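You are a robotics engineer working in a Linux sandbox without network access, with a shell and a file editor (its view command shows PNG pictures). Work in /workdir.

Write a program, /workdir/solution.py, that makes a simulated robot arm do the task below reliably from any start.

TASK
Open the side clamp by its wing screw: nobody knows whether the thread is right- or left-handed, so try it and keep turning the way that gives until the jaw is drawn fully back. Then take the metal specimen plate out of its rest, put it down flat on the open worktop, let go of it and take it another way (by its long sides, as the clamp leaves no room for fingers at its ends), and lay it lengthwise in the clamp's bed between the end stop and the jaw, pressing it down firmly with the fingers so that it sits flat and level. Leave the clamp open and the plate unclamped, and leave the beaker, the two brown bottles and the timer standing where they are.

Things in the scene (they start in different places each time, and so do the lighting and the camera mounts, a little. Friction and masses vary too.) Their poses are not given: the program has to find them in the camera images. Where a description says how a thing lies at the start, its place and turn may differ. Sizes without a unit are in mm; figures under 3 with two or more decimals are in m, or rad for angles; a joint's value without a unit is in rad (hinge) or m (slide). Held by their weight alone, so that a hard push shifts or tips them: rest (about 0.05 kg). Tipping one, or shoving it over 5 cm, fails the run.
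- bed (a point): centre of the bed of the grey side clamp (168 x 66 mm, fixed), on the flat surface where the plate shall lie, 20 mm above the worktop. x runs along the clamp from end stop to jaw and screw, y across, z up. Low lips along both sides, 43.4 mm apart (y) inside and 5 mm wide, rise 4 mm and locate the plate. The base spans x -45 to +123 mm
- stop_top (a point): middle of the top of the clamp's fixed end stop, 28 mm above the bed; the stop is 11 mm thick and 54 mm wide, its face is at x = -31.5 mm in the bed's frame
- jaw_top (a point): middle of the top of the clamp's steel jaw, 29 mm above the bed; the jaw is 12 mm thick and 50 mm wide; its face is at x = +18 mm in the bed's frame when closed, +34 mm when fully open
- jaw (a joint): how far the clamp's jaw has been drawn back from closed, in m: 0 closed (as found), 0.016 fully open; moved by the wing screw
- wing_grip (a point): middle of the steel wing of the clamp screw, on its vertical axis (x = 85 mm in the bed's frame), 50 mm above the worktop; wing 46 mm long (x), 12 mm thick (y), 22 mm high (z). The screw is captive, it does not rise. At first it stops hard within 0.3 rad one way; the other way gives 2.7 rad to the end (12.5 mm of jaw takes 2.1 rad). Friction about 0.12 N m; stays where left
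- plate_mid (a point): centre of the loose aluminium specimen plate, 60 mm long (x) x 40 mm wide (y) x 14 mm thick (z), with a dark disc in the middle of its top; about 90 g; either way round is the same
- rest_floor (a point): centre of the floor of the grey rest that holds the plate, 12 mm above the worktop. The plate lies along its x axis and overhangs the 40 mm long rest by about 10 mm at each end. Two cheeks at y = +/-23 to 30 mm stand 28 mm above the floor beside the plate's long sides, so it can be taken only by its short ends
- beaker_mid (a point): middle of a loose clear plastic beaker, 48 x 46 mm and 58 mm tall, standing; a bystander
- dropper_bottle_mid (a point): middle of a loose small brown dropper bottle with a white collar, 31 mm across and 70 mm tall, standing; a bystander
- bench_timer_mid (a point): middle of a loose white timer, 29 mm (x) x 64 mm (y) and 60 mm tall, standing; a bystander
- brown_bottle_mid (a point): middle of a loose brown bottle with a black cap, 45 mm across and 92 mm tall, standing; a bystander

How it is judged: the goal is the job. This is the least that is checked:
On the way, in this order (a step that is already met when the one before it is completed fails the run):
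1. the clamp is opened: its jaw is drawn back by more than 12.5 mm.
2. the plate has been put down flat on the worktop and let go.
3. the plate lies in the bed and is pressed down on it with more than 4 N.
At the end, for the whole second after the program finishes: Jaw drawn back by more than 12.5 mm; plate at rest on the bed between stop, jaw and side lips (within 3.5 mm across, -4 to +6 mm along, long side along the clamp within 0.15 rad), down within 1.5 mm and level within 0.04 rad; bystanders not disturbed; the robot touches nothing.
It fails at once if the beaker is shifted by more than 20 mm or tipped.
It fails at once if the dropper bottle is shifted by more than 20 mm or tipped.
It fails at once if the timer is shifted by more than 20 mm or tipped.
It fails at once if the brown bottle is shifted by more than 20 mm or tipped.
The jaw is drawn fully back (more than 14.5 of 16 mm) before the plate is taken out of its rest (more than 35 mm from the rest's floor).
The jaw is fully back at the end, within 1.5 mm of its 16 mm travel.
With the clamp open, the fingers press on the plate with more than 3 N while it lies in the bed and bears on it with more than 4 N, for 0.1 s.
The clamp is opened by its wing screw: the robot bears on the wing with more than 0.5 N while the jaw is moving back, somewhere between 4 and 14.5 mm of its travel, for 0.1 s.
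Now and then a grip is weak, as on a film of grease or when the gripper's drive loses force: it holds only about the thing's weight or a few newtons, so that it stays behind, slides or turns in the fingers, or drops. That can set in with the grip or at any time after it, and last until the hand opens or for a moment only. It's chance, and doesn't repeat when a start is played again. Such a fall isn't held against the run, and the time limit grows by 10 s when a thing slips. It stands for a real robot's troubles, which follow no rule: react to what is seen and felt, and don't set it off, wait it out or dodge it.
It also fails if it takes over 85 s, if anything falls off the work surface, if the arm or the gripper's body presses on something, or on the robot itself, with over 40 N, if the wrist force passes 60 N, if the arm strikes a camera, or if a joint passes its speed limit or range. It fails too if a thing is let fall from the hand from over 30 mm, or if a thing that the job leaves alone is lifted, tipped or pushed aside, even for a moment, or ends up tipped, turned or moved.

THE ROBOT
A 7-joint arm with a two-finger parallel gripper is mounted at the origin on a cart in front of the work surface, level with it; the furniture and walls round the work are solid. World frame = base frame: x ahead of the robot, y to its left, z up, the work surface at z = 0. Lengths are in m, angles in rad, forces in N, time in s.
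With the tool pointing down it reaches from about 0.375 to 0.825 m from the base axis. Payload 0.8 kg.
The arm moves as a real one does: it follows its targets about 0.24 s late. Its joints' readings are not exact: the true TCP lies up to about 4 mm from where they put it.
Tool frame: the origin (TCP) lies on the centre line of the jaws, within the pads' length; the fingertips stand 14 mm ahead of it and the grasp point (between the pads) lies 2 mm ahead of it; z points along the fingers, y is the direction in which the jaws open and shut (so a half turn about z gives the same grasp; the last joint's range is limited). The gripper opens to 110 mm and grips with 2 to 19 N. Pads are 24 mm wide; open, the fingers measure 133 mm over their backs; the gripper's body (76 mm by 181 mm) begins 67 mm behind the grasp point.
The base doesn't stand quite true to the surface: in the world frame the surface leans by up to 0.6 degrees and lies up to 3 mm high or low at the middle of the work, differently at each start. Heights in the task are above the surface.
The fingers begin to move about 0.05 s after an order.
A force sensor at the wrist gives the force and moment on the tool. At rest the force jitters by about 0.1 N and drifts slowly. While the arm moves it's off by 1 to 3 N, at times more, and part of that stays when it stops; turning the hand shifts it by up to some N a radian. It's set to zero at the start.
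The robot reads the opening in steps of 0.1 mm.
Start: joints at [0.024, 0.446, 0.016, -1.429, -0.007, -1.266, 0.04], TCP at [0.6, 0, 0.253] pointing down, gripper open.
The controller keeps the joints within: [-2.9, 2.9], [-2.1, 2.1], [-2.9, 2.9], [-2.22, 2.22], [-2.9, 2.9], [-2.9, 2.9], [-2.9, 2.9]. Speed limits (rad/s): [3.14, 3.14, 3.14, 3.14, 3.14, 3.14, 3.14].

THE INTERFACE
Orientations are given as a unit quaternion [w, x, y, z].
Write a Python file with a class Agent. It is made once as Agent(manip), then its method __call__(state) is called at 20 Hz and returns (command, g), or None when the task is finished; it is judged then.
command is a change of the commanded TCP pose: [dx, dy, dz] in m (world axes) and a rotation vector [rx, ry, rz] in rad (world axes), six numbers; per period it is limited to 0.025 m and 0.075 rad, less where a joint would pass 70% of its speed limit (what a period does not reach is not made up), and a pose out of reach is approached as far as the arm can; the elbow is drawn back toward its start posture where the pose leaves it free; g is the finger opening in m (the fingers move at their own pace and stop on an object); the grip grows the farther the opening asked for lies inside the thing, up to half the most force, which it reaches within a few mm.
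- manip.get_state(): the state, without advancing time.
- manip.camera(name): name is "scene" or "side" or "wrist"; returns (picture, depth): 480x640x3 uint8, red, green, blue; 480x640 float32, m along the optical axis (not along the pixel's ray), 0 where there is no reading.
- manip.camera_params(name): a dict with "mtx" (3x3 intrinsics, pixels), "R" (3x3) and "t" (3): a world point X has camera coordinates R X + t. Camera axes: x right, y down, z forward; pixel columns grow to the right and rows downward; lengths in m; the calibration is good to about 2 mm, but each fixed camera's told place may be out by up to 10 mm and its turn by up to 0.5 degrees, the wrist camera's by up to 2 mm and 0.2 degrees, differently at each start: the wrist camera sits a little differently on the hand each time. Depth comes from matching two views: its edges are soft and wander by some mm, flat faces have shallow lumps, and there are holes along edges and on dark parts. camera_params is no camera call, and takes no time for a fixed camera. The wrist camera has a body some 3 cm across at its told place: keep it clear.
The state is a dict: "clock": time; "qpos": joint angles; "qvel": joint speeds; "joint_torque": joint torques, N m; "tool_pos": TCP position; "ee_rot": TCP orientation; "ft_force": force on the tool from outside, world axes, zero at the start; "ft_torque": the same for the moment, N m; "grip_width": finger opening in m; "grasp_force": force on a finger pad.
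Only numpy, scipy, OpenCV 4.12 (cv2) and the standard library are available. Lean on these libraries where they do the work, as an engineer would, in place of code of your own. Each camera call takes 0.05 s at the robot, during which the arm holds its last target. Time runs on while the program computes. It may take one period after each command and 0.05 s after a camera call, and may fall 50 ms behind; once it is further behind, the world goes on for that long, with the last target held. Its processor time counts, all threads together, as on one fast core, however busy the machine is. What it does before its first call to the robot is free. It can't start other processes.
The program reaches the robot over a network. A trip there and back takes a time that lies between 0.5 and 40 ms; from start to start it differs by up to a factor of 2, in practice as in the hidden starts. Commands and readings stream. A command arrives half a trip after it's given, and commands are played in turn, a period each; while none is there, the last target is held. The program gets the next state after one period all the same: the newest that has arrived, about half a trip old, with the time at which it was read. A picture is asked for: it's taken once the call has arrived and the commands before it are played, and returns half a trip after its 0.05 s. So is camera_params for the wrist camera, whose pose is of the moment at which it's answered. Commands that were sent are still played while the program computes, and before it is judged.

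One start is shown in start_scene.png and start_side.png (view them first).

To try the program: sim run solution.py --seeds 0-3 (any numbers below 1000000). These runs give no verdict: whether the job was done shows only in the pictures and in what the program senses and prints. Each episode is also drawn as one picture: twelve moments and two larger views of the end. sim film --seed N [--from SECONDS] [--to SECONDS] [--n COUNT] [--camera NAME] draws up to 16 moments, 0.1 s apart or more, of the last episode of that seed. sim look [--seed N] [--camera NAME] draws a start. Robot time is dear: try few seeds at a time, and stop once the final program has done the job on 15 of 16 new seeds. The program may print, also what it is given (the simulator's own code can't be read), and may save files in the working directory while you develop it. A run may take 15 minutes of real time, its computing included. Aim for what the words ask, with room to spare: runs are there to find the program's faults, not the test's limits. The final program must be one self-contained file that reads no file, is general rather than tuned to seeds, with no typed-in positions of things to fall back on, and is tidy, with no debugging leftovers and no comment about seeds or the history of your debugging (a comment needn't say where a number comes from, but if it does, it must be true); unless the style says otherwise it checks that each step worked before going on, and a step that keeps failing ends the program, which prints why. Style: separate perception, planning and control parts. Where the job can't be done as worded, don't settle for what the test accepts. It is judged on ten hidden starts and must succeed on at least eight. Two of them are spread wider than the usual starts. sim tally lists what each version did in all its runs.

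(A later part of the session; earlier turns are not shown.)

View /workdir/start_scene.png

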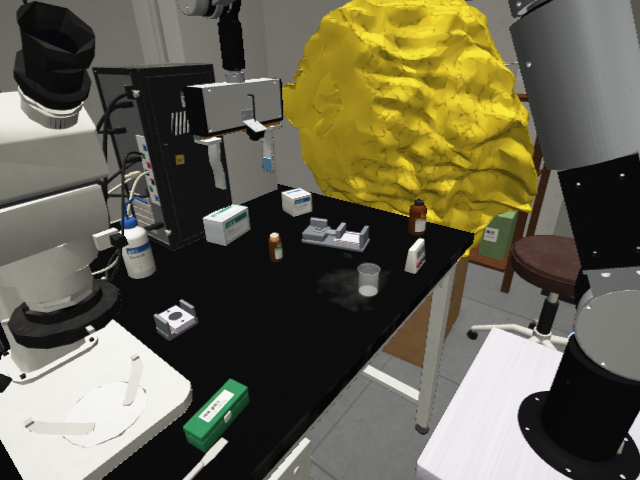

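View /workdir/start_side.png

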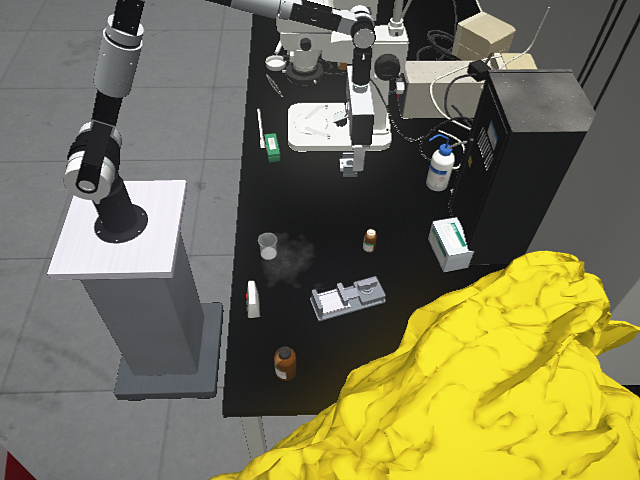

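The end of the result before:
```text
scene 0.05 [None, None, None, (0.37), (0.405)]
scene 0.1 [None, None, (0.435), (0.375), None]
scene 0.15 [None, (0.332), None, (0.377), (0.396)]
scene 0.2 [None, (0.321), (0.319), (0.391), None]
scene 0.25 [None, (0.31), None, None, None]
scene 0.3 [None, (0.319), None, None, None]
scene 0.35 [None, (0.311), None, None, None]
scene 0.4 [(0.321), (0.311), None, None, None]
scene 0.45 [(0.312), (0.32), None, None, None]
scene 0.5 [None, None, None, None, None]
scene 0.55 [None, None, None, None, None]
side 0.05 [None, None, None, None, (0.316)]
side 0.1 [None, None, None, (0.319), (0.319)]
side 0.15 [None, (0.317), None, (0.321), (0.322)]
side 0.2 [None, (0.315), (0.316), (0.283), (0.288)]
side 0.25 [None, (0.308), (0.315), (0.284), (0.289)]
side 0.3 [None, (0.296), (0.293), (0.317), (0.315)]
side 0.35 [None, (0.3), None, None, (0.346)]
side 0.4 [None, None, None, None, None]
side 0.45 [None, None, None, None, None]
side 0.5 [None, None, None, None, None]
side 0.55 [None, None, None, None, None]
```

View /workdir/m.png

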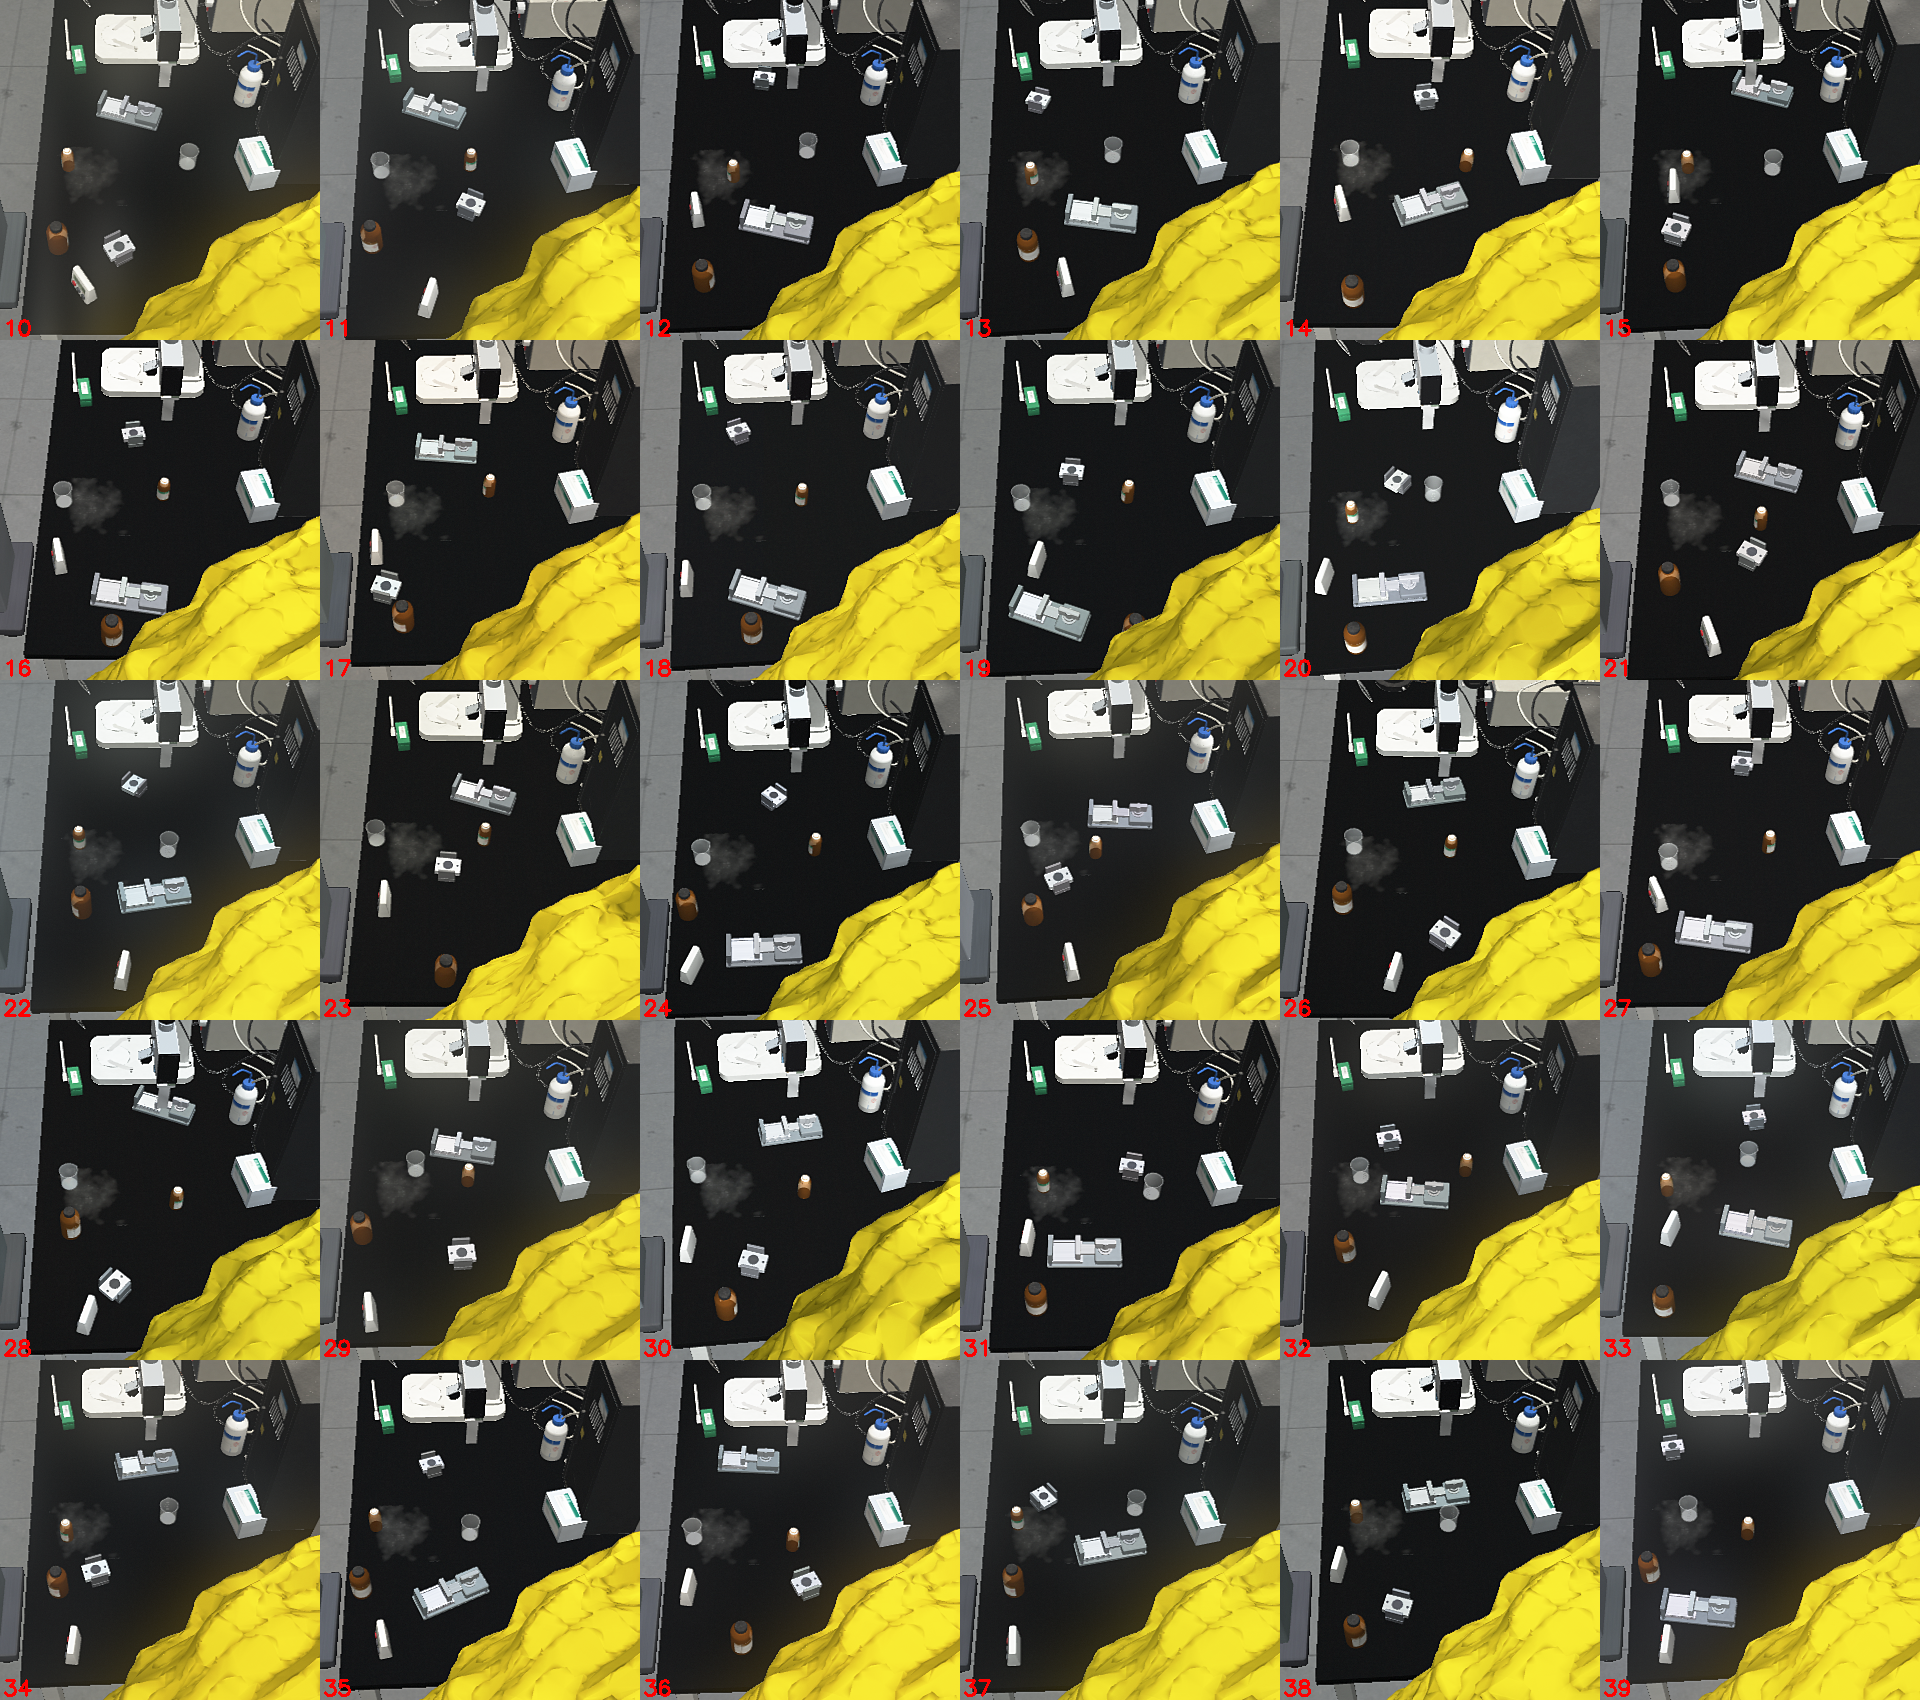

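```bash
cd /workdir; python3 - <<'E'
s=open('src/b_perc.py').read()

# View with hand pose
a=s.index("class View:");b=s.index("        # Soft depth edges")
s=s[:a]+'''class View:
    """One picture with its depth, as seen from a known camera pose."""

    def __init__(self, picture, depth, mtx, camera, tool=None, opening=None):
        self.grey = cv2.cvtColor(picture, cv2.COLOR_RGB2GRAY)
        self.depth, self.mtx, self.camera = depth, mtx, camera
        self.tool, self.opening = tool, opening
'''+s[b:]

a=s.index("def box_corners");b=s.index("def fit_plane")
s=s[:a]+'''    def fingers(self):
        half = np.array([FINGER_WIDTH, FINGER_THICKNESS, FINGER_LENGTH]) / 2
        return [Box(self.tool.moved((0, side * (self.opening / 2 + half[1]), TIP - half[2])), half)
                for side in (-1, 1)]


class Cameras:
    """Takes views; corrects the wrist camera's told place by the sight of the fingers."""

    def __init__(self, manip, tool, opening):
        self.manip = manip
        told = self.told_pose(manip.camera_params("wrist"))
        self.tool_in_camera = Pose(told.to_local(tool.origin), told.axes.T @ tool.axes)
        self.mount_error = np.zeros(3)
        self.mount_error = self.measure_mount_error(self.wrist(opening))

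    @staticmethod
    def told_pose(params):
        return Pose(-params["R"].T @ params["t"], params["R"].T)

    def fixed(self, name):
        params = self.manip.camera_params(name)
        return View(*self.manip.camera(name), params["mtx"], self.told_pose(params))

    def wrist(self, opening):
        picture, depth = self.manip.camera("wrist")
        params = self.manip.camera_params("wrist")
        told = self.told_pose(params)
        tool = Pose(told.to_world(self.tool_in_camera.origin), told.axes @ self.tool_in_camera.axes)
        camera = Pose(told.origin - tool.axes @ self.mount_error, told.axes)
        return View(picture, depth, params["mtx"], camera, tool, opening)

    @staticmethod
    def measure_mount_error(view):
        """Where the open fingers appear less where they are, in tool axes."""
        x, y, z = view.tool.to_local(view.cloud()).T
        off_pad = np.abs(y) - view.opening / 2
        pads = (np.abs(x) < 6 * MM) & (np.abs(z) < 7 * MM) & (np.abs(off_pad) < 4 * MM)
        fronts = ((np.abs(x - FINGER_WIDTH / 2) < 4 * MM) & (np.abs(z + 40 * MM) < 10 * MM)
                  & (np.abs(off_pad - 9.5 * MM) < 5 * MM))
        left, right = y[pads & (y < 0)], y[pads & (y > 0)]
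        if min(len(left), len(right), fronts.sum()) < 30:
            return np.zeros(3)
        return np.array([np.median(x[fronts]) - FINGER_WIDTH / 2, (np.median(left) + np.median(right)) / 2, 0.0])


'''+s[b:]
s=s.replace("cv2.INTER_LINEAR).astype(float)\n\n\n    def fingers","cv2.INTER_LINEAR).astype(float)\n\n    def fingers")
a=s.index("def camera_mount_error");b=s.index("class ClampModel")
s=s[:a]+'''def tall_clutter(views, tool):
    """Points of things higher than the bystanders, without the arm, which stretches from the base to tool."""
    points = np.vstack([view.cloud() for view in views])
    points = points[Box.between((0.2, -0.7, 0.11), (1.0, 0.55, 0.6)).contains(points)]
    along, across, _ = Pose(np.zeros(3), axes_from(UP, azimuth(tool.origin))).to_local(points).T
    points = points[(np.abs(across) > 0.15) | (along > np.hypot(*tool.origin[:2]) + 0.15)]
    size = 15 * MM
    keys = np.ravel_multi_index(np.floor(points / size + 64).astype(int).T, (160,) * 3)
    _, first, counts = np.unique(keys, return_index=True, return_counts=True)
    return points[first[counts >= 8]]


'''+s[b:]
s=s.replace("    BOUNDS = box_corners(MM * np.array([-55, -42, -20]), MM * np.array([133, 42, 45]))",
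 "    BOUNDS = Box.between(MM * np.array([-55, -42, -16]), MM * np.array([133, 42, 47]))")
s=s.replace("low, high = cls.BOUNDS.min(0), cls.BOUNDS.max(0)","low, high = cls.BOUNDS.corners().min(0), cls.BOUNDS.corners().max(0)")
s=s.replace("signs = box_corners((-1, -1, -1), (1, 1, 1))[:, None]\n        ","").replace("(signs * (half","(CORNERS[:, None] * (half")
a=s.index("    @classmethod\n    def match_outline");b=s.index("    @staticmethod\n    def read_joints")
s=s[:a]+'''    @classmethod
    def match_outline(cls, view, clamp, screens):
        """Pair outline points with the step from bright clamp to dark worktop beside them."""
        points, normals = cls.outline(view, clamp)
        pixels = view.project(clamp.bed.to_world(points))
        offsets = np.arange(-6, 6.1, 0.5)
        across = pixels[:, None] + offsets[:, None] * normals[:, None]
        grey = view.sample(view.grey, across)
        fall = grey[:, :-2] - grey[:, 2:]
        best = np.argmax((fall / (grey[:, 2:] + 20))[:, 3:-3], axis=1) + 3
        window = best[:, None] + np.arange(-3, 4)
        weight = np.maximum(np.take_along_axis(fall, window, 1), 0) + 1e-6
        shift = (weight * offsets[1:-1][window]).sum(1) / weight.sum(1)
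        good = ((across >= 0) & (across < np.array(view.grey.shape[::-1]) - 1)).all((1, 2))
        good &= (weight.max(1) > 20) & (grey[:, -3:].max(1) < 0.6 * grey.max(1))
        for box in screens:
            sides = ConvexHull(view.project(box.corners())).equations
            good &= (pixels @ sides[:, :2].T + sides[:, 2]).max(1) > 6
        return points[good], normals[good], (pixels + shift[:, None] * normals)[good]

    @classmethod
    def fit(cls, view, guess, plate=None):
        """Refine a clamp's pose on depth and outline; None if the view disagrees with it.

        Without a plate in the way the jaw and the wing are measured too.
        """
        normal = fit_worktop(view).axes[:, 2]
        screens = view.fingers() + ([] if plate is None else [plate_box(plate)])
        cloud = view.cloud(step=2, around=guess.bed.to_world(cls.BOUNDS.corners()))
        keep = cls.BOUNDS.contains(guess.bed.to_local(cloud))
        cloud = cloud[keep & np.all([box.distance(cloud) > 5 * MM for box in screens], axis=0)]
        if len(cloud) < 300:
            return None
        jaw, wing = cls.read_joints(guess.bed.to_local(cloud)) if plate is None else (guess.jaw, guess.wing)
        samples = cloud[::len(cloud) // 1000 + 1]
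        stiffness = np.array([0.3, 0.3, 0.3, 0.3, 0.3 if plate is None else 30, 1.0])

        def clamp_of(x):
            """x: shift (mm), turn (0.01 rad), jaw shift (mm) and the outline's swelling (pixels)."""
            bed = Pose(guess.bed.origin + x[:3] * MM, axes_from(normal, guess.bed.yaw + x[3] / 100))
            return Clamp(bed, jaw + x[4] * MM, wing)

        def off_surface(clamp, points):
            return cls.distance(clamp.bed.to_local(points), clamp.jaw, clamp.wing)

        def residuals(x, near, edge):
            clamp = clamp_of(x)
            terms = [off_surface(clamp, near) / MM]
            if edge is not None:
                points, normals, seen = edge
                terms.append(2 * (((view.project(clamp.bed.to_world(points)) - seen) * normals).sum(1) + x[5]))
            return np.concatenate(terms)

        x = np.zeros(6)
        for gate, use_outline in ((8 * MM, False), (4 * MM, True), (2 * MM, True), (2 * MM, True)):
            clamp = clamp_of(x)
            near = samples[np.abs(off_surface(clamp, samples)) < gate]
            edge = cls.match_outline(view, clamp, screens) if use_outline else None
            weights = 1 / np.hypot(1, residuals(x, near, edge) / (gate / MM / 3))
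            x = optimize.least_squares(lambda x: np.r_[weights * residuals(x, near, edge), stiffness * x],
                                       x, method="lm", x_scale=1.0, xtol=0.1, ftol=0.05).x
            if plate is None:
                wing = cls.read_joints(clamp_of(x).bed.to_local(cloud))[1]
        clamp = clamp_of(x)
        agreement = np.mean(np.abs(off_surface(clamp, samples)) < 2 * MM)
        return clamp if agreement > 0.6 and len(edge[0]) > 30 else None

'''+s[b:]
s=s.replace('"""Jaw travel and wing','"""Rough jaw travel, and wing')
s=s.replace("around=centre + box_corners([-32 * MM] * 3, [32 * MM] * 3)","around=centre + 32 * MM * CORNERS")
s=s.replace("on_top = box_distance(pose.to_local(cloud), (0, 0, 0), (26 * MM, 16 * MM, 3 * MM)) < 0","on_top = Box(pose, MM * np.array([26, 16, 3])).contains(cloud)")
s=s.replace("def add(self, view, tool):","def add(self, view):")
s=s.replace("on_hand = box_distance(tool.to_local(points), (0, 0, -0.08), (0.06, 0.11, 0.08 + TIP + 12 * MM)) < 0",
"on_hand = view.tool.to_local(points)[:, 2] < TIP - FINGER_LENGTH + 20 * MM\n        on_hand |= np.any([box.distance(points) < 15 * MM for box in view.fingers()], axis=0)")
s=s.replace("class PlateFinder:",'''def plate_box(plate):
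    """The plate's body, from the pose of its top."""
    return Box(plate.moved(-PLATE_THICKNESS / 2 * UP), np.array([PLATE_LENGTH, PLATE_WIDTH, PLATE_THICKNESS]) / 2)


class PlateFinder:''')
open('src/b_perc.py','w').write(s)

s=open('src/a_head.py').read()
s=s.replace("from scipy.spatial import ConvexHull, cKDTree","from scipy.spatial import ConvexHull")
s=s.replace("FINGER_THICKNESS = 14 * MM\nFINGER_FRONT = 12 * MM              # tool x of the fingers' camera-side face\n","FINGER_WIDTH, FINGER_THICKNESS, FINGER_LENGTH = 24 * MM, 13 * MM, 79 * MM\n")
s=s.replace("UP = np.array([0.0, 0.0, 1.0])\n","UP = np.array([0.0, 0.0, 1.0])\nCORNERS = np.array([(x, y, z) for x in (-1, 1) for y in (-1, 1) for z in (-1, 1)])\n")
s=s.replace("def heading(yaw):","def azimuth(point):\n    return np.arctan2(point[1], point[0])\n\n\ndef heading(yaw):")
s=s.replace('''@dataclass
class Clamp:''','''@dataclass
class Box:
    pose: Pose
    half: np.ndarray

    @staticmethod
    def between(low, high):
        return Box(Pose(np.add(low, high) / 2, np.eye(3)), np.subtract(high, low) / 2)

    def corners(self):
        return self.pose.to_world(CORNERS * self.half)

    def contains(self, points):
        return (np.abs(self.pose.to_local(points)) < self.half).all(-1)

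    def distance(self, points):
        """Signed: negative inside."""
        q = np.abs(self.pose.to_local(points)) - self.half
        return np.linalg.norm(np.maximum(q, 0), axis=-1) + np.minimum(q.max(-1), 0)


@dataclass
class Clamp:''')
s=s.replace('''        return (np.asarray(points) - self.origin) @ self.axes
''','''        return (np.asarray(points) - self.origin) @ self.axes

    def moved(self, local):
        return Pose(self.to_world(local), self.axes)
''')
open('src/a_head.py','w').write(s)
E
cat > src/c_plan.py <<'E'
# -------------------------------------------------------------------- planning

class Planner:
    """Chooses hand turns, paths and a place on the worktop that keep clear of things."""

    # The hand above the fingers, in tool axes: body, wrist, camera.
    HAND = [Box.between(MM * np.array(low), MM * np.array(high)) for low, high in (
        ((-38, -91, -150), (38, 91, -65)),
        ((-45, -45, -330), (45, 45, -150)),
        ((30, -32, -157), (102, 6, -117)))]
    ROOM = 30 * MM                  # clearance beyond which more is worth nothing
    UNSEEN_HEIGHT = 92 * MM         # the tallest bystander may stand where no view reached

    def __init__(self, bench, clutter, worktop):
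        self.bench, self.clutter, self.worktop = bench, clutter, worktop

    def obstacles_near(self, position):
        raised = self.bench.heights > 6 * MM
        places = self.bench.places[raised]
        tops = np.column_stack([places, self.bench.heights[raised] + height_of(self.worktop, position)])
        points = np.vstack([tops, self.clutter])
        return points[np.linalg.norm(points[:, :2] - position[:2], axis=1) < 0.11 + 2 * self.ROOM]

    def clearance(self, position, yaw, points):
        """Distance of the hand's body and camera from the points, up to ROOM."""
        local = Pose(position, hand_axes(yaw)).to_local(points)
        return min(box.distance(local).min(initial=self.ROOM) for box in self.HAND)

    def crowding(self, positions, yaw):
        """0 if the hand has ample room at all the positions, 1 if it would just touch something."""
        room = min(self.clearance(p, yaw, self.obstacles_near(p)) for p in positions)
        return (1 - room / self.ROOM) ** 2

    @staticmethod
    def wrist_angle(position, yaw):
        return azimuth(position) - yaw

    def equivalent_yaws(self, position, yaw):
        """The hand yaws a whole number of half turns from yaw that the wrist can take."""
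        yaws = wrap(yaw, np.pi) + np.pi * np.arange(-2, 3)
        return [y for y in yaws if abs(self.wrist_angle(position, y)) < WRIST_LIMIT]

    def choose_yaw(self, position, yaw, present, rise=60 * MM):
        """Of the equivalent yaws for working at position, the roomiest and nearest to the present one."""
        def cost(y):
            return (10 * self.crowding([position, position + rise * UP], y) + abs(y - present)
                    + 0.5 * abs(self.wrist_angle(position, y)))
        return min(self.equivalent_yaws(position, yaw), key=cost)

    def stroke(self, position, yaw, direction, wanted, margin):
        """How much of a wanted turn the hand can make from yaw, keeping a margin from things."""
        points = self.obstacles_near(position)
        for angle in np.arange(0.0, wanted + 0.05, 0.05):
            turned = yaw + direction * angle
            if (abs(self.wrist_angle(position, turned)) > WRIST_LIMIT
                    or self.clearance(position, turned, points) < margin):
                return max(0.0, angle - 0.05)
        return wanted

    def turning_margin(self, position):
        """The largest clearance, up to 15 mm, that leaves the hand more than a half turn at position."""
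        points = self.obstacles_near(position)
        yaws = azimuth(position) + np.arange(-WRIST_LIMIT, WRIST_LIMIT, 0.05)
        room = np.array([self.clearance(position, yaw, points) for yaw in yaws])
        return min(15 * MM, np.lib.stride_tricks.sliding_window_view(room, 72).min(1).max() - MM)

    def skyline(self, radius):
        """Height of the tallest thing within radius of each cell of the map."""
        heights = np.where(self.bench.known(), self.bench.heights, np.float32(self.UNSEEN_HEIGHT))
        size = 2 * int(radius / self.bench.CELL) + 1
        return cv2.dilate(heights, cv2.getStructuringElement(cv2.MORPH_ELLIPSE, (size, size)))

    def route(self, start, start_yaw, goal, goal_yaw, radius, hang, laden=False):
        """Waypoints (x, y, z, yaw) for a hand that reaches hang below and radius around the TCP.

        A laden hand keeps low and off other things, so that a slip ends on bare worktop.
        """
        skyline = self.skyline(radius + 12 * MM)
        span = goal - start
        aside = np.cross(UP, span) / max(np.hypot(*span[:2]), MM)
        floor = max(height_of(self.worktop, start), height_of(self.worktop, goal)) + hang + 12 * MM
        options = []
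        for detour in (0.0, -0.04, 0.04, -0.08, 0.08, -0.13, 0.13):
            via = start + span / 2 + detour * aside
            if detour and not REACH[0] < np.hypot(*via[:2]) < REACH[1]:
                continue
            track = np.vstack([np.linspace(start, via, 25), np.linspace(via, goal, 25)])
            below = skyline[self.bench.cells(track)]
            level = floor + below.max()
            track[:, 2] = np.maximum(track[:, 2], level)
            yaws = np.linspace(start_yaw, goal_yaw, len(track))
            length = 2 * np.linalg.norm((via - start)[:2])
            cost = length + track[0, 2] + track[-1, 2]
            cost += 0.5 * max(self.crowding([p], yaw) for p, yaw in zip(track[::7], yaws[::7]))
            if laden:
                cost += 3 * level + 2 * length * np.mean(below > 6 * MM)
            options.append((cost, np.column_stack([track, yaws])[[0, 24, -1]]))
        return [*min(options, key=lambda option: option[0])[1], np.r_[goal, goal_yaw]]

    def free_spot(self, source, destination, yaw):
        """A point of open worktop, on the way, where the plate can be let go and taken across."""
        room = ndimage.distance_transform_edt(self.bench.bare())[::3, ::3] * self.bench.CELL
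        places = self.bench.places[::3, ::3]
        reach = np.linalg.norm(places, axis=-1)
        cost = (np.linalg.norm(places - source[:2], axis=-1) + 1.2 * np.linalg.norm(places - destination[:2], axis=-1)
                + 8 * np.maximum(0, 0.095 - room))
        usable = (room > 62 * MM) & (reach > REACH[0] + 0.03) & (reach < REACH[1] - 0.05)
        if not usable.any():
            raise Failure("there is no open worktop to put the plate on")
        options = []
        for index in np.argsort(cost[usable])[:60:3]:
            place = places[usable][index]
            spot = np.r_[place, height_of(self.worktop, place)]
            hand = [spot + 20 * MM * UP, spot + 70 * MM * UP]
            crowding = self.crowding(hand, yaw) + min(self.crowding(hand, yaw + a) for a in (-np.pi / 2, np.pi / 2))
            options.append((cost[usable][index] + crowding, spot))
            if crowding == 0:
                break
        return min(options, key=lambda option: option[0])[1]


E
python3 - <<'E'
s=open('/workdir/src/b_perc.py').read()
a=s.index("    def bare(self)");b=s.index("    def find_clamp")
s=s[:a]+'''    def known(self):
        """Cells that were seen; small holes in the depth count as seen."""
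        return cv2.morphologyEx(self.seen.astype(np.uint8), cv2.MORPH_CLOSE, np.ones((7, 7), np.uint8)) > 0

    def bare(self):
        return self.known() & (self.heights < 6 * MM)

'''+s[b:]
open('/workdir/src/b_perc.py','w').write(s)
E
cat > src/d_ctrl.py <<'E'
# --------------------------------------------------------------------- control

class Slip(Exception):
    """The plate is no longer in the fingers."""


class Arm:
    """Motion and force primitives for a hand that points down."""

    SPEED, TURN_RATE = 0.32, 1.45
    HOLDING_FORCE = 5.0             # least pad force of a sound grip

    def __init__(self):
        self.state = None
        self.target = np.array([*START_TCP, 0.0])       # commanded x, y, z, yaw
        self.opening = FULL_OPENING
        self.held_width = None

    @property
    def tool(self):
        return Pose(self.state["tool_pos"], Rotation.from_quat(self.state["ee_rot"], scalar_first=True).as_matrix())

    @property
    def pose(self):
        """Measured x, y, z and yaw; the yaw is unwrapped like the target's."""
        return np.r_[self.state["tool_pos"], self.target[3] + wrap(self.tool.yaw - self.target[3])]

    @property
    def width(self):
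        return self.state["grip_width"]

    def step(self, target):
        """One period toward a target."""
        change = target - self.target
        change *= min(1.0, 0.024 / max(np.linalg.norm(change[:3]), 1e-9), 0.074 / max(abs(change[3]), 1e-9))
        self.target = self.target + change
        yield np.r_[change[:3], 0.0, 0.0, change[3]], self.opening
        if self.held_width is not None and self.width < self.held_width - 5 * MM:
            self.held_width = None
            raise Slip

    def hold(self, duration):
        for _ in range(round(duration / PERIOD)):
            yield from self.step(self.target)

    def trajectory(self, waypoints, speed, blend):
        """Targets, one per period, along the waypoints, with starts, corners and stops rounded."""
        points = np.vstack([self.target, waypoints])
        legs = np.diff(points, axis=0)
        times = np.r_[0, np.cumsum(np.maximum(np.linalg.norm(legs[:, :3], axis=1) / speed,
                                              np.abs(legs[:, 3]) / self.TURN_RATE) + 1e-6)]
        window = max(1, round(blend / PERIOD))
        clock = np.arange(2 - window, np.ceil(times[-1] / PERIOD) + window) * PERIOD
        return np.column_stack([np.convolve(np.interp(clock, times, column), np.ones(window) / window, "valid")
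                                for column in points.T])

    def move(self, *waypoints, speed=SPEED, blend=0.3):
        for target in self.trajectory(waypoints, speed, blend):
            yield from self.step(target)

    def rise(self, height, speed=0.15):
        """Straight up to a height, unless it is there already."""
        if height > self.target[2]:
            yield from self.move(np.r_[self.target[:2], height, self.target[3]], speed=speed, blend=0.2)

    def settle(self, tolerance=2 * MM, speed=0.008, patience=2.0):
        """Wait until the hand is near its target and slow. The joints stick, so fine tolerances take long."""
        for _ in range(round(patience / PERIOD)):
            before, clock = self.pose, self.state["clock"]
            yield from self.step(self.target)
            error, moved = self.target - self.pose, self.pose - before
            lever = np.array([1, 1, 0.6, 0.1])
            if (np.linalg.norm(error * lever) < tolerance
                    and np.linalg.norm(moved * lever) <= speed * max(self.state["clock"] - clock, PERIOD)):
                return
        if np.linalg.norm(error * lever) > 6 * MM:      # part of the command was out of reach and is lost
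            self.target = self.pose

    def set_fingers(self, opening, patience=1.5):
        """Move the free fingers to an opening."""
        self.opening, self.held_width = opening, None
        for _ in range(round(patience / PERIOD)):
            yield from self.step(self.target)
            if abs(self.width - opening) < 3 * MM:
                return

    def grip(self, width):
        """Close on a thing of about this width; True if it is held soundly."""
        self.opening = max(0.0, width - 15 * MM)
        widths = []
        for count in range(30):
            yield from self.step(self.target)
            widths.append(self.width)
            if count >= 6 and np.ptp(widths[-3:]) < 0.3 * MM:
                break
        return abs(self.width - width) < 4 * MM and self.state["grasp_force"] > self.HOLDING_FORCE

    def mean_reading(self, key, duration=0.15):
        readings = []
        for _ in range(round(duration / PERIOD)):
            yield from self.step(self.target)
            readings.append(self.state[key][2])
        return np.mean(readings)

    def descend(self, goal, speed=0.08, limit=6.0):
        """Move down to a goal; False, with the load taken off, if something is met on the way."""
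        rest = self.state["ft_force"][2]
        path = self.trajectory([goal], speed, 0.25)
        for target in [*path, *[goal] * 6]:
            yield from self.step(target)
            if self.state["ft_force"][2] - rest > limit:
                yield from self.move(np.r_[self.target[:2], self.pose[2] + 3 * MM, self.target[3]], blend=0)
                return False
        return True

    def touch_down(self, expected, reach=4 * MM, threshold=1.8):
        """Lower until the load is borne, slowly about the expected height; True if it is."""
        rest = yield from self.mean_reading("ft_force")
        while True:
            above = self.target[2] - expected
            if above < -reach:
                return False
            rate = np.clip(4 * above, 4 * MM, 30 * MM)
            yield from self.step(self.target - (0, 0, rate * PERIOD, 0))
            if self.state["ft_force"][2] - rest > threshold:
                yield from self.step(np.r_[self.target[:2], self.pose[2], self.target[3]])
                return True

    def press(self, expected, force, duration):
        """Press down with a force for a duration; True if it was kept up."""
        rest = yield from self.mean_reading("ft_force")
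        if not (yield from self.touch_down(expected)):
            return False
        pressed = 0.0
        for _ in range(round(4.0 / PERIOD)):
            load = self.state["ft_force"][2] - rest
            pressed = pressed + PERIOD if load > 0.7 * force else 0.0
            if pressed >= duration:
                return True
            yield from self.step(self.target - (0, 0, np.clip(0.015 * (force - load), -0.5, 0.2) * MM, 0))
        return False

    def twist(self, direction, angle, rate_at):
        """Turn a gripped wing by up to angle, giving way to side forces.

        rate_at gives the turn rate for the angle turned so far. Returns the angle turned and
        "stop" if the screw stopped hard, "weak" if the grip gave way without that, else "free".
        """
        rest_torque = yield from self.mean_reading("ft_torque")
        rest_force, width, start = self.state["ft_force"][:2], self.width, self.pose[3]
        commanded, rate, idle = 0.0, 0.0, 0
        while idle < 8:
            rate = min(rate + 4 * PERIOD, rate_at(commanded))
            turn = min(rate * PERIOD, angle - commanded)
            commanded += turn
            idle += turn <= 0
            side = self.state["ft_force"][:2] - rest_force
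            give = np.clip(0.01 * (side - np.clip(side, -3, 3)), -0.15, 0.15) * MM
            yield from self.step(self.target + (*give, 0, direction * turn))
            torque = -direction * (self.state["ft_torque"][2] - rest_torque)
            if torque > 0.3 or self.width > width + 3 * MM:
                stopped_at = self.pose[3]
                yield from self.move(np.r_[self.target[:3], stopped_at], blend=0)
                return direction * (stopped_at - start), "stop" if torque > 0.18 else "weak"
        return direction * (self.pose[3] - start), "free"


E
cat > src/e_job.py <<'E'
# ------------------------------------------------------------------------- job

class Job:
    """The steps of the task, each checked before the next."""

    SURVEY_POSES = ((0.56, -0.24, 0.27, 0.0), (0.52, 0.10, 0.27, 0.0), (0.46, -0.30, 0.27, 0.0),
                    (0.68, -0.10, 0.27, 0.0))
    WING_GRIP_DEPTH = 17 * MM       # fingertips below the wing's top
    WING_OPENING = 34 * MM
    FINGER_ROOM = 9 * MM            # between each pad and the plate on the way down and up
    END_GRIP_HEIGHT = 4.5 * MM      # fingertips above the plate's underside
    SIDE_GRIP_HEIGHT = 6.5 * MM     # the same, leaving room for the lips
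    PRESS_FORCE = 10.0

    def __init__(self, manip, arm):
        self.manip, self.arm = manip, arm
        self.bench = BenchMap()
        self.cameras = self.planner = self.clamp = self.plate = None
        self.direction = 0          # the way the screw opens, once known
        self.rest = None
        self.has_lain_on_worktop = False

    def run(self):
        yield from self.survey()
        yield from self.open_clamp()
        yield from self.seat_plate()

    def report(self, text):
        print(f"{self.arm.state['clock']:5.1f} s  {text}")

    def look(self):
        return self.cameras.wrist(self.arm.width)

    def go(self, position, yaw, hang=TIP):
        """Travel to a pose by a clear route."""
        arm = self.arm
        laden = arm.held_width is not None
        radius = max(max(arm.width, arm.opening) / 2 + FINGER_THICKNESS, 37 * MM if laden else 0) + 2 * MM
        waypoints = self.planner.route(arm.target[:3], arm.target[3], position, yaw, radius, hang, laden)
        yield from arm.rise(waypoints[0][2] - 8 * MM)
        yield from arm.move(*waypoints, speed=0.25 if laden else arm.SPEED)

    # Finding things

    def survey(self):
        """Map the bench from above until the clamp and the plate are found."""
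        arm = self.arm
        self.cameras = Cameras(self.manip, arm.tool, arm.width)
        clutter = tall_clutter([self.cameras.fixed("scene"), self.cameras.fixed("side")], arm.tool)
        view = self.look()
        worktop = fit_worktop(view)
        self.planner = Planner(self.bench, clutter, worktop)
        self.bench.add(view)
        self.plate = PlateFinder.find(view)
        for pose in self.SURVEY_POSES:
            yield from arm.move(pose)
            yield from arm.settle(8 * MM, speed=0.03)
            view = self.look()
            self.bench.add(view)
            self.plate = self.plate or PlateFinder.find(view)
            self.clamp = self.bench.find_clamp(worktop)
            if self.plate is not None and self.clamp is not None:
                self.rest = self.plate
                self.report("found the clamp and the plate")
                return
        raise Failure(f"the {'clamp' if self.clamp is None else 'plate'} is not to be seen")

    # The wing screw

    def wing_point(self, above=0.0):
        """TCP position with the fingertips this far above the wing's top."""
        return self.clamp.bed.to_world((WING_X, 0.0, WING_TOP)) + (above + TIP) * UP

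    def inspect_clamp(self, yaw):
        """Measure the clamp, its jaw and its wing from above the wing."""
        for above in (25 * MM, 60 * MM):
            yield from self.go(self.wing_point(above), yaw)
            yield from self.arm.settle(4 * MM)
            view = self.look()
            self.bench.add(view)
            clamp = ClampModel.fit(view, self.clamp)
            if clamp is not None:
                self.clamp = clamp
                return
            self.arm.opening = FULL_OPENING
        raise Failure("the clamp cannot be measured")

    def screw_angle(self):
        """How far the screw is opened: the wing tells it finely, the jaw tells which half turn."""
        by_jaw = self.clamp.jaw / JAW_TRAVEL * SCREW_TRAVEL
        return by_jaw + wrap(self.direction * self.clamp.wing - by_jaw, np.pi)

    def open_clamp(self):
        arm, planner = self.arm, self.planner
        arm.opening = 80 * MM
        yaw = min(planner.equivalent_yaws(self.wing_point(), self.clamp.bed.yaw),
                  key=lambda y: abs(planner.wrist_angle(self.wing_point(), y)))
        yield from self.inspect_clamp(yaw)
        margin = planner.turning_margin(self.wing_point(-self.WING_GRIP_DEPTH))
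        for _ in range(6):
            outcome = yield from self.work_wing(margin)
            yield from arm.set_fingers(self.WING_OPENING)
            yield from arm.rise(self.wing_point(10 * MM)[2])
            arm.opening = 80 * MM
            yaw = arm.target[3]
            if outcome == "free":       # out of wrist: take the wing again a half turn back
                yaw = self.wing_yaw(yaw, self.direction, margin)
            yield from self.inspect_clamp(yaw)
            if self.direction == 0 and self.clamp.jaw > 3 * MM:
                self.direction = np.sign(self.clamp.wing)
            opened = self.screw_angle() / SCREW_TRAVEL * JAW_TRAVEL
            self.report(f"turn ended '{outcome}': jaw back {opened / MM:.1f} mm by the wing, "
                        f"{self.clamp.jaw / MM:.1f} mm by sight")
            if self.direction and opened > JAW_TRAVEL - 0.6 * MM and self.clamp.jaw > JAW_TRAVEL - 2.5 * MM:
                self.clamp.jaw = JAW_TRAVEL
                return
        raise Failure("the jaw does not come fully back")

    def wing_yaw(self, yaw, direction, margin):
        """Of the hand yaws that take the wing like yaw, the one with most turn left in a direction."""
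        grip = self.wing_point(-self.WING_GRIP_DEPTH)
        return max(self.planner.equivalent_yaws(grip, yaw),
                   key=lambda y: self.planner.stroke(grip, y, direction, np.pi, margin))

    def work_wing(self, margin):
        """Take the wing and turn it as far as one grip allows; returns how the turn ended."""
        arm, planner = self.arm, self.planner
        grip = self.wing_point(-self.WING_GRIP_DEPTH)
        yaw = arm.target[3] + wrap(self.clamp.bed.yaw + self.clamp.wing - arm.target[3], np.pi)
        opened = self.screw_angle() if self.direction else 0.0
        if self.direction and planner.stroke(grip, yaw, self.direction, np.pi, margin) < 0.5:
            yaw = self.wing_yaw(yaw, self.direction, margin)
        arm.opening = self.WING_OPENING
        yield from arm.move(np.r_[self.wing_point(12 * MM), yaw])
        if not (yield from arm.descend(np.r_[grip, yaw])):
            return "bumped"
        yield from arm.settle(2.5 * MM)
        if not (yield from arm.grip(WING_THICKNESS)):
            return "weak"
        roomier = max((1, -1), key=lambda d: planner.stroke(grip, yaw, d, 2 * np.pi, margin))
        for direction in [self.direction] if self.direction else (roomier, -roomier):
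            known = self.direction != 0
            angle = planner.stroke(grip, arm.target[3], direction, SCREW_TRAVEL - opened + 0.3, margin)

            def rate_at(turned):
                near_stop = opened + turned > SCREW_TRAVEL - 0.15 or (not known and turned < 0.5)
                return 0.6 if near_stop else 1.3

            turned, outcome = yield from arm.twist(direction, angle, rate_at)
            if known or outcome == "weak":
                break
            if turned > 0.65:
                self.direction = direction
                break
            if outcome == "stop":
                self.direction, opened = -direction, -turned
        return outcome

    # The plate

    def seat_plate(self):
        """Act on where the plate is seen to lie, until it is pressed home in the bed."""
        for _ in range(10):
            try:
                if self.has_lain_on_worktop and self.is_seated(self.plate):
                    if (yield from self.press_plate()):
                        return
                    continue
                by_ends = yield from self.approach_plate()
                if by_ends is None:
                    continue
                lies_flat = self.is_on_worktop(self.plate)
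                self.has_lain_on_worktop |= lies_flat
                if not (yield from self.pick(by_ends)):
                    continue
                if by_ends or not lies_flat or not (yield from self.lay_in_bed()):
                    yield from self.put_on_worktop()
            except Slip:
                self.report("the plate slipped out of the fingers")
                yield from self.search_plate()
        raise Failure("the plate could not be seated in the bed")

    def is_on_worktop(self, plate):
        height = plate.origin[2] - height_of(self.planner.worktop, plate.origin)
        return abs(height - PLATE_THICKNESS) < 5 * MM and plate.tilt < 0.06

    def is_seated(self, plate):
        x, y, z = self.clamp.bed.to_local(plate.origin)
        lean = np.linalg.norm(np.cross(plate.axes[:, 2], self.clamp.bed.axes[:, 2]))
        return (abs(x - SEAT_X) < 4 * MM and abs(y) < 2.7 * MM and abs(z - PLATE_THICKNESS) < 1.3 * MM
                and lean < 0.035 and abs(wrap(plate.yaw - self.clamp.bed.yaw, np.pi)) < 0.1)

    def observe(self):
        """Look for the plate and, when it is at the clamp, measure the clamp in the same view."""
        view = self.look()
        self.planner.worktop = fit_worktop(view)
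        plate = PlateFinder.find(view)
        if plate is not None:
            self.plate = plate
            if np.linalg.norm((plate.origin - self.clamp.seat)[:2]) < 30 * MM:
                self.clamp = ClampModel.fit(view, self.clamp, plate) or self.clamp
        return view, plate

    def search_plate(self):
        """Look for a lost plate, first below the hand, then over the whole bench."""
        arm = self.arm
        here = arm.pose
        yield from arm.move(here)
        yield from arm.set_fingers(arm.width + 10 * MM)
        yield from arm.rise(0.15)
        arm.opening = FULL_OPENING
        for pose in (np.r_[here[:2], 0.16, here[3]], *self.SURVEY_POSES):
            yield from self.go(np.array(pose[:3]), pose[3])
            yield from arm.settle(5 * MM, speed=0.015)
            if self.observe()[1] is not None:
                return
        raise Failure("the plate is not to be seen face up")

    def takes_by_ends(self, plate):
        """Whether the plate has to be taken by its ends rather than by its long sides."""
        if np.linalg.norm((plate.origin - self.rest.origin)[:2]) < 20 * MM:
            return True
        return self.planner.finger_room(plate, False) < min(4 * MM, self.planner.finger_room(plate, True))

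    def grip_point(self, by_ends):
        height = self.END_GRIP_HEIGHT if by_ends else self.SIDE_GRIP_HEIGHT
        return plate_box(self.plate).pose.origin + (height - PLATE_THICKNESS / 2 + TIP) * UP

    def approach_plate(self):
        """Hover over the plate and measure it. Returns whether to take it by its ends; None if it moved."""
        arm = self.arm
        expected = self.plate
        by_ends = self.takes_by_ends(expected)
        grip = self.grip_point(by_ends)
        yaw = self.planner.choose_yaw(grip, expected.yaw + by_ends * np.pi / 2, arm.target[3])
        arm.opening = (PLATE_LENGTH if by_ends else PLATE_WIDTH) + 2 * self.FINGER_ROOM
        yield from self.go(grip + 45 * MM * UP, yaw)
        yield from arm.settle(4 * MM)
        if self.observe()[1] is None:
            yield from self.search_plate()
            return None
        moved = np.linalg.norm(self.plate.origin - expected.origin) > 15 * MM
        turned = abs(wrap(self.plate.yaw - expected.yaw, np.pi)) > 0.3
        return None if moved or turned else by_ends

    def pick(self, by_ends):
        """Take the measured plate and lift it clear; False if the grip is not sound."""
        arm = self.arm
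        grip = self.grip_point(by_ends)
        yaw = arm.target[3] + wrap(self.plate.yaw + by_ends * np.pi / 2 - arm.target[3], np.pi)
        opening = arm.opening
        yield from arm.move(np.r_[grip + 30 * MM * UP, yaw], speed=0.1, blend=0.15)
        if (yield from arm.descend(np.r_[grip, yaw])):
            yield from arm.settle(1.2 * MM)
            if (yield from arm.grip(PLATE_LENGTH if by_ends else PLATE_WIDTH)):
                self.report(f"took the plate by its {'ends' if by_ends else 'long sides'}")
                arm.held_width = arm.width
                self.plate_yaw = by_ends * np.pi / 2
                yield from arm.rise(grip[2] + (REST_TOP - REST_FLOOR + 4 * MM if by_ends else 10 * MM), speed=0.07)
                return True
        self.report("no sound grip on the plate")
        yield from arm.set_fingers(opening)
        yield from arm.rise(grip[2] + 35 * MM)
        return False

    def observe_in_hand(self):
        view, plate = self.observe()
        if plate is None or np.linalg.norm(plate.origin - view.tool.origin) > 25 * MM:
            raise Slip
        return view, plate

    def let_go(self):
        arm = self.arm
        yield from arm.set_fingers(arm.width + 2 * self.FINGER_ROOM - 4 * MM)

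    def put_on_worktop(self):
        """Put the held plate down on open worktop, lying along the clamp, and let go."""
        arm, planner = self.arm, self.planner
        spot = planner.free_spot(arm.target[:3], self.clamp.seat, self.clamp.bed.yaw)
        hang = TIP + self.SIDE_GRIP_HEIGHT
        yaw = planner.choose_yaw(spot + hang * UP, self.clamp.bed.yaw + self.plate_yaw, arm.target[3])
        yield from self.go(spot + (hang + 15 * MM) * UP, yaw, hang)
        yield from arm.settle(4 * MM)
        view, plate = self.observe_in_hand()
        gap = planner.worktop.to_local(plate_box(plate).corners())[:, 2].min()
        if not (yield from arm.touch_down(view.tool.origin[2] - gap, reach=6 * MM)):
            raise Failure("the worktop was not felt under the plate")
        self.plate = Pose(np.r_[plate.origin[:2], height_of(planner.worktop, plate.origin) + PLATE_THICKNESS],
                          axes_from(UP, plate.yaw))
        yield from self.let_go()
        self.report("put the plate on the worktop")
        yield from arm.rise(self.plate.origin[2] + TIP + 10 * MM)

    def aim_at_seat(self):
        """Hand pose that would seat the held plate, and the plate's miss across the clamp; None if it hangs askew."""
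        view, plate = self.observe_in_hand()
        turn = wrap(self.clamp.bed.yaw - plate.yaw, np.pi)
        below_tips = view.tool.origin[2] - TIP - (plate.origin[2] - PLATE_THICKNESS)
        if plate.tilt > 0.07 or below_tips > PLATE_THICKNESS - 3 * MM:
            return None
        yaw = self.arm.target[3] + wrap(view.tool.yaw + turn - self.arm.target[3])
        return np.r_[view.tool.origin + self.clamp.seat - plate.origin, yaw]

    def lay_in_bed(self):
        """Lower the held plate between the lips and let go; False if it is still in the hand."""
        arm = self.arm
        hang = TIP + self.SIDE_GRIP_HEIGHT
        bottom = self.clamp.seat - PLATE_THICKNESS * UP
        yaw = self.planner.choose_yaw(bottom + hang * UP, self.clamp.bed.yaw, arm.target[3])
        over_jaw, over_lips = np.array([0, 0, JAW_TOP + 7 * MM, 0]), np.array([0, 0, LIP_TOP + 3 * MM, 0])
        yield from self.go(bottom + (hang + over_jaw[2]) * UP, yaw, hang)
        for _ in range(3):
            yield from arm.settle(1.5 * MM, speed=0.005)
            seat = self.aim_at_seat()
            if seat is None:
                break
            yield from arm.move(np.r_[seat[:2], arm.target[2] - MM, seat[3]], blend=0.1)
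            yield from arm.settle(1.0 * MM)
            if (yield from arm.descend(seat + over_lips, speed=0.05, limit=3.0)):
                yield from arm.settle(0.8 * MM, speed=0.004)
                seat = self.aim_at_seat()
                if seat is None:
                    break
                yield from arm.move(np.r_[seat[:2], arm.target[2], seat[3]], blend=0.1)
                yield from arm.settle(0.7 * MM)
                if (yield from arm.touch_down(seat[2])) and arm.pose[2] < seat[2] + 2 * MM:
                    yield from self.let_go()
                    self.report("laid the plate in the bed")
                    yield from arm.rise(self.clamp.seat[2] + TIP + 8 * MM)
                    yield from arm.settle(4 * MM)
                    if self.observe()[1] is None:
                        yield from self.search_plate()
                    return True
            self.report("the plate caught on the clamp")
            yield from arm.rise(seat[2] + over_jaw[2], speed=0.06)
        self.report("the plate has to be taken anew")
        yield from arm.rise(bottom[2] + hang + over_jaw[2] + 5 * MM, speed=0.06)
        return False

    def press_plate(self):
        """Press the plate home with the fingertips and draw back; True if it is then seen to sit flat."""
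        arm = self.arm
        top = self.plate.origin + TIP * UP
        yaw = arm.target[3] + wrap(self.clamp.bed.yaw - arm.target[3], np.pi)
        if np.linalg.norm(arm.target[:2] - top[:2]) > 8 * MM or abs(yaw - arm.target[3]) > 0.2:
            yield from self.go(top + 30 * MM * UP, yaw)
        arm.opening = 10 * MM
        yield from arm.move(np.r_[top + 6 * MM * UP, yaw], speed=0.08, blend=0.15)
        yield from arm.set_fingers(arm.opening)
        pressed = yield from arm.press(top[2], self.PRESS_FORCE, 0.5)
        yield from arm.rise(top[2] + 8 * MM)
        arm.opening = 60 * MM
        yield from arm.rise(top[2] + 50 * MM)
        yield from arm.settle(4 * MM)
        if self.observe()[1] is None:
            yield from self.search_plate()
        x, y, z = self.clamp.bed.to_local(self.plate.origin) / MM
        self.report(f"{'pressed' if pressed else 'could not press'} the plate: {x:+.1f} mm along, {y:+.1f} mm across, "
                    f"top {z:.1f} mm above the bed")
        return pressed and self.is_seated(self.plate)


class Agent:
    def __init__(self, manip):
        self.arm = Arm()
        self.job = Job(manip, self.arm)
        self.steps = self.job.run()

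    def __call__(self, state):
        self.arm.state = state
        try:
            return next(self.steps)
        except StopIteration:
            self.job.report("done")
        except Failure as failure:
            self.job.report(f"stopped: {failure}")
        return None
E
python3 - <<'E'
s=open('/workdir/src/c_plan.py').read()
s=s.replace('''    def free_spot(''','''    def finger_room(self, plate, by_ends):
        """Distance from other things of the open fingers, lowered beside the plate's ends or sides."""
        frame = Pose(plate.origin, axes_from(UP, plate.yaw + by_ends * np.pi / 2))
        points = self.obstacles_near(plate.origin)
        points = points[points[:, 2] > plate.origin[2] - PLATE_THICKNESS + 5 * MM] * (1, 1, 0) + plate.origin[2] * UP
        half = np.array([FINGER_WIDTH, FINGER_THICKNESS + FINGER_ROOM, 1.0]) / 2
        offset = (PLATE_LENGTH if by_ends else PLATE_WIDTH) / 2 + half[1]
        return min(Box(frame.moved((0, side * offset, 0)), half).distance(points).min(initial=self.ROOM)
                   for side in (-1, 1))

    def free_spot(''')
open('/workdir/src/c_plan.py','w').write(s)
s=open('/workdir/src/e_job.py').read()
s=s.replace("    FINGER_ROOM = 9 * MM            # between each pad and the plate on the way down and up\n","").replace("self.FINGER_ROOM","FINGER_ROOM")
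open('/workdir/src/e_job.py','w').write(s)
s=open('/workdir/src/a_head.py').read()
s=s.replace("WRIST_LIMIT =","FINGER_ROOM = 8 * MM                # between each pad and the plate on the way down and up\nWRIST_LIMIT =")
open('/workdir/src/a_head.py','w').write(s)
E
cat > src/z_dev.py <<'E'


import pickle, os, time, traceback, sys
_Agent = Agent
class _M:
    def __init__(s, m, rec): s.m = m; s.rec = rec
    def camera(s, n):
        r = s.m.camera(n); s.rec.append([n, r[0], r[1], None, s.owner.arm.state]); return r
    def camera_params(s, n):
        p = s.m.camera_params(n)
        if s.rec and s.rec[-1][0] == n: s.rec[-1][3] = p
        else: s.pars[n] = p
        return p
class Agent(_Agent):
    def __init__(s, m):
        s.fr = []; s.log = []; s.mm = _M(m, s.fr); s.mm.owner = s; s.mm.pars = {}; s.saved = False
        super().__init__(s.mm)
        s.obs = []
        look = s.job.observe
        def observe(*a, **k):
            v, p = look(*a, **k); j = s.job
            if p is not None:
                print('      obs %.1f' % s.arm.state['clock'], 'tool', np.round(v.tool.to_local(p.origin) / MM, 1), 'tilt %.3f' % p.tilt,
                      'bed', np.round(j.clamp.bed.to_local(p.origin) / MM, 1), 'yaw %.3f' % wrap(p.yaw - j.clamp.bed.yaw, np.pi), np.round(j.clamp.bed.origin / MM, 1))
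            else: print('      obs none')
            return v, p
        s.job.observe = observe
    def save(s):
        j = s.job
        key = '%d_%d' % tuple(np.round(s.mm.pars['side']['t'][:2] * -1e4)) if 'side' in s.mm.pars else 'x'
        pickle.dump(dict(log=s.log, fr=s.fr, pars=s.mm.pars, bench=(j.bench.heights, j.bench.seen), clutter=j.planner.clutter if j.planner else None), open(f'/workdir/data/run_{key}.pkl', 'wb'))
        print('saved', key, 'mount', np.round(j.cameras.mount_error / MM, 2))
    def __call__(s, st):
        try: r = super().__call__(st)
        except Exception:
            print(traceback.format_exc()); r = None
        g = s.steps; names = []
        while g is not None and hasattr(g, 'gi_code'): names.append(g.gi_code.co_name); g = g.gi_yieldfrom
        s.log.append((st, s.arm.target.copy(), s.arm.opening, '/'.join(n for n in names[1:] if n != 'step')))
        if r is None or (st['clock'] > 83 and not s.saved): s.save(); s.saved = True
        return r
E
cat > build.sh <<'E'
cd /workdir; cat src/a_head.py src/b_perc.py src/c_plan.py src/d_ctrl.py src/e_job.py > solution.py; cat solution.py src/z_dev.py > dev.py
E
sh build.sh; cat > t3.py <<'E'
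from solution import *
import pickle,glob,time
np.set_printoptions(precision=3,suppress=True,linewidth=200)
d=pickle.load(open(sorted(glob.glob('data/cap*'))[0],'rb'))
log,fr=pickle.load(open('data/exp2.pkl','rb'))
class M:
    f=None
    def camera(s,n): return (s.f if n=='wrist' and s.f else d[n])[:2]
    def camera_params(s,n): return (s.f if n=='wrist' and s.f else d[n])[2]
m=M();arm=Arm();arm.state=d['st'];c=Cameras(m,arm.tool,.11);print(c.mount_error)
t=time.time();cl=tall_clutter([c.fixed('scene'),c.fixed('side')],arm.tool);print(time.time()-t,len(cl),cl[(abs(cl[:,1])<.27)&(cl[:,0]<.8)])
b=BenchMap();v=c.wrist(.11);b.add(v);w=fit_worktop(v);m.f=fr[1];v=c.wrist(.11);b.add(v);p=PlateFinder.find(v);c0=b.find_clamp(w)
for i in range(2,8):
    m.f=fr[i];k=ClampModel.fit(c.wrist(.11),c0);print(k.bed.origin*1e3,k.bed.yaw,k.jaw*1e3,k.wing)
P=Planner(b,cl,w)
t=time.time();s=P.free_spot(p.origin,k.seat,k.bed.yaw);print(s,time.time()-t)
t=time.time();print(np.array(P.route(p.origin+.04*UP,1,s+.035*UP,1.2,.045,.02,True)),time.time()-t)
g=k.bed.to_world((.085,0,.038))
t=time.time();mg=P.turning_margin(g);print(mg,P.stroke(g,-.36,1,3,mg),P.stroke(g,-.36,-1,3,mg),time.time()-t)
print(P.finger_room(p,True),P.finger_room(p,False))
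print(arm.trajectory([np.array([.6,0,.2,0])],.15,.2))
E
OMP_NUM_THREADS=1 python3 t3.py
```

```text
[-0.002  0.     0.   ]
0.3148372173309326 2787 []
[530.421  44.283  18.485] -0.3652906992447801 0.03486612779785459 -0.0062367417897242206
[530.31   44.177  18.449] -0.3653754431787875 0.5156993046292483 0.012100009120921573
[530.306  44.532  19.146] -0.3646898986848249 0.6146980008631792 0.0012701258907252821
[531.342  44.664  19.49 ] -0.3642722027002038 -1.4970796934151231 0.0029118003861978714
[530.937  45.05   19.401] -0.36516736190446136 -0.307564988726694 -0.020435255846294353
[530.236  45.063  19.132] -0.3679250150100653 -0.5507563265767117 0.022956600922132253
[ 0.504 -0.19  -0.003] 0.03318953514099121
[[ 0.562 -0.318  0.071  1.   ]
 [ 0.533 -0.254  0.071  1.098]
 [ 0.504 -0.19   0.071  1.2  ]
 [ 0.504 -0.19   0.032  1.2  ]] 0.05606722831726074
0.015 3 2.3000000000000003 0.10892438888549805
-0.0003539337463297713 -0.009498570479999888
[[0.6   0.    0.251 0.   ]
 [0.6   0.    0.247 0.   ]
 [0.6   0.    0.242 0.   ]
 [0.6   0.    0.234 0.   ]
 [0.6   0.    0.227 0.   ]
 [0.6   0.    0.219 0.   ]
 [0.6   0.    0.212 0.   ]
 [0.6   0.    0.206 0.   ]
 [0.6   0.    0.202 0.   ]
 [0.6   0.    0.2   0.   ]
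 [0.6   0.    0.2   0.   ]]
```

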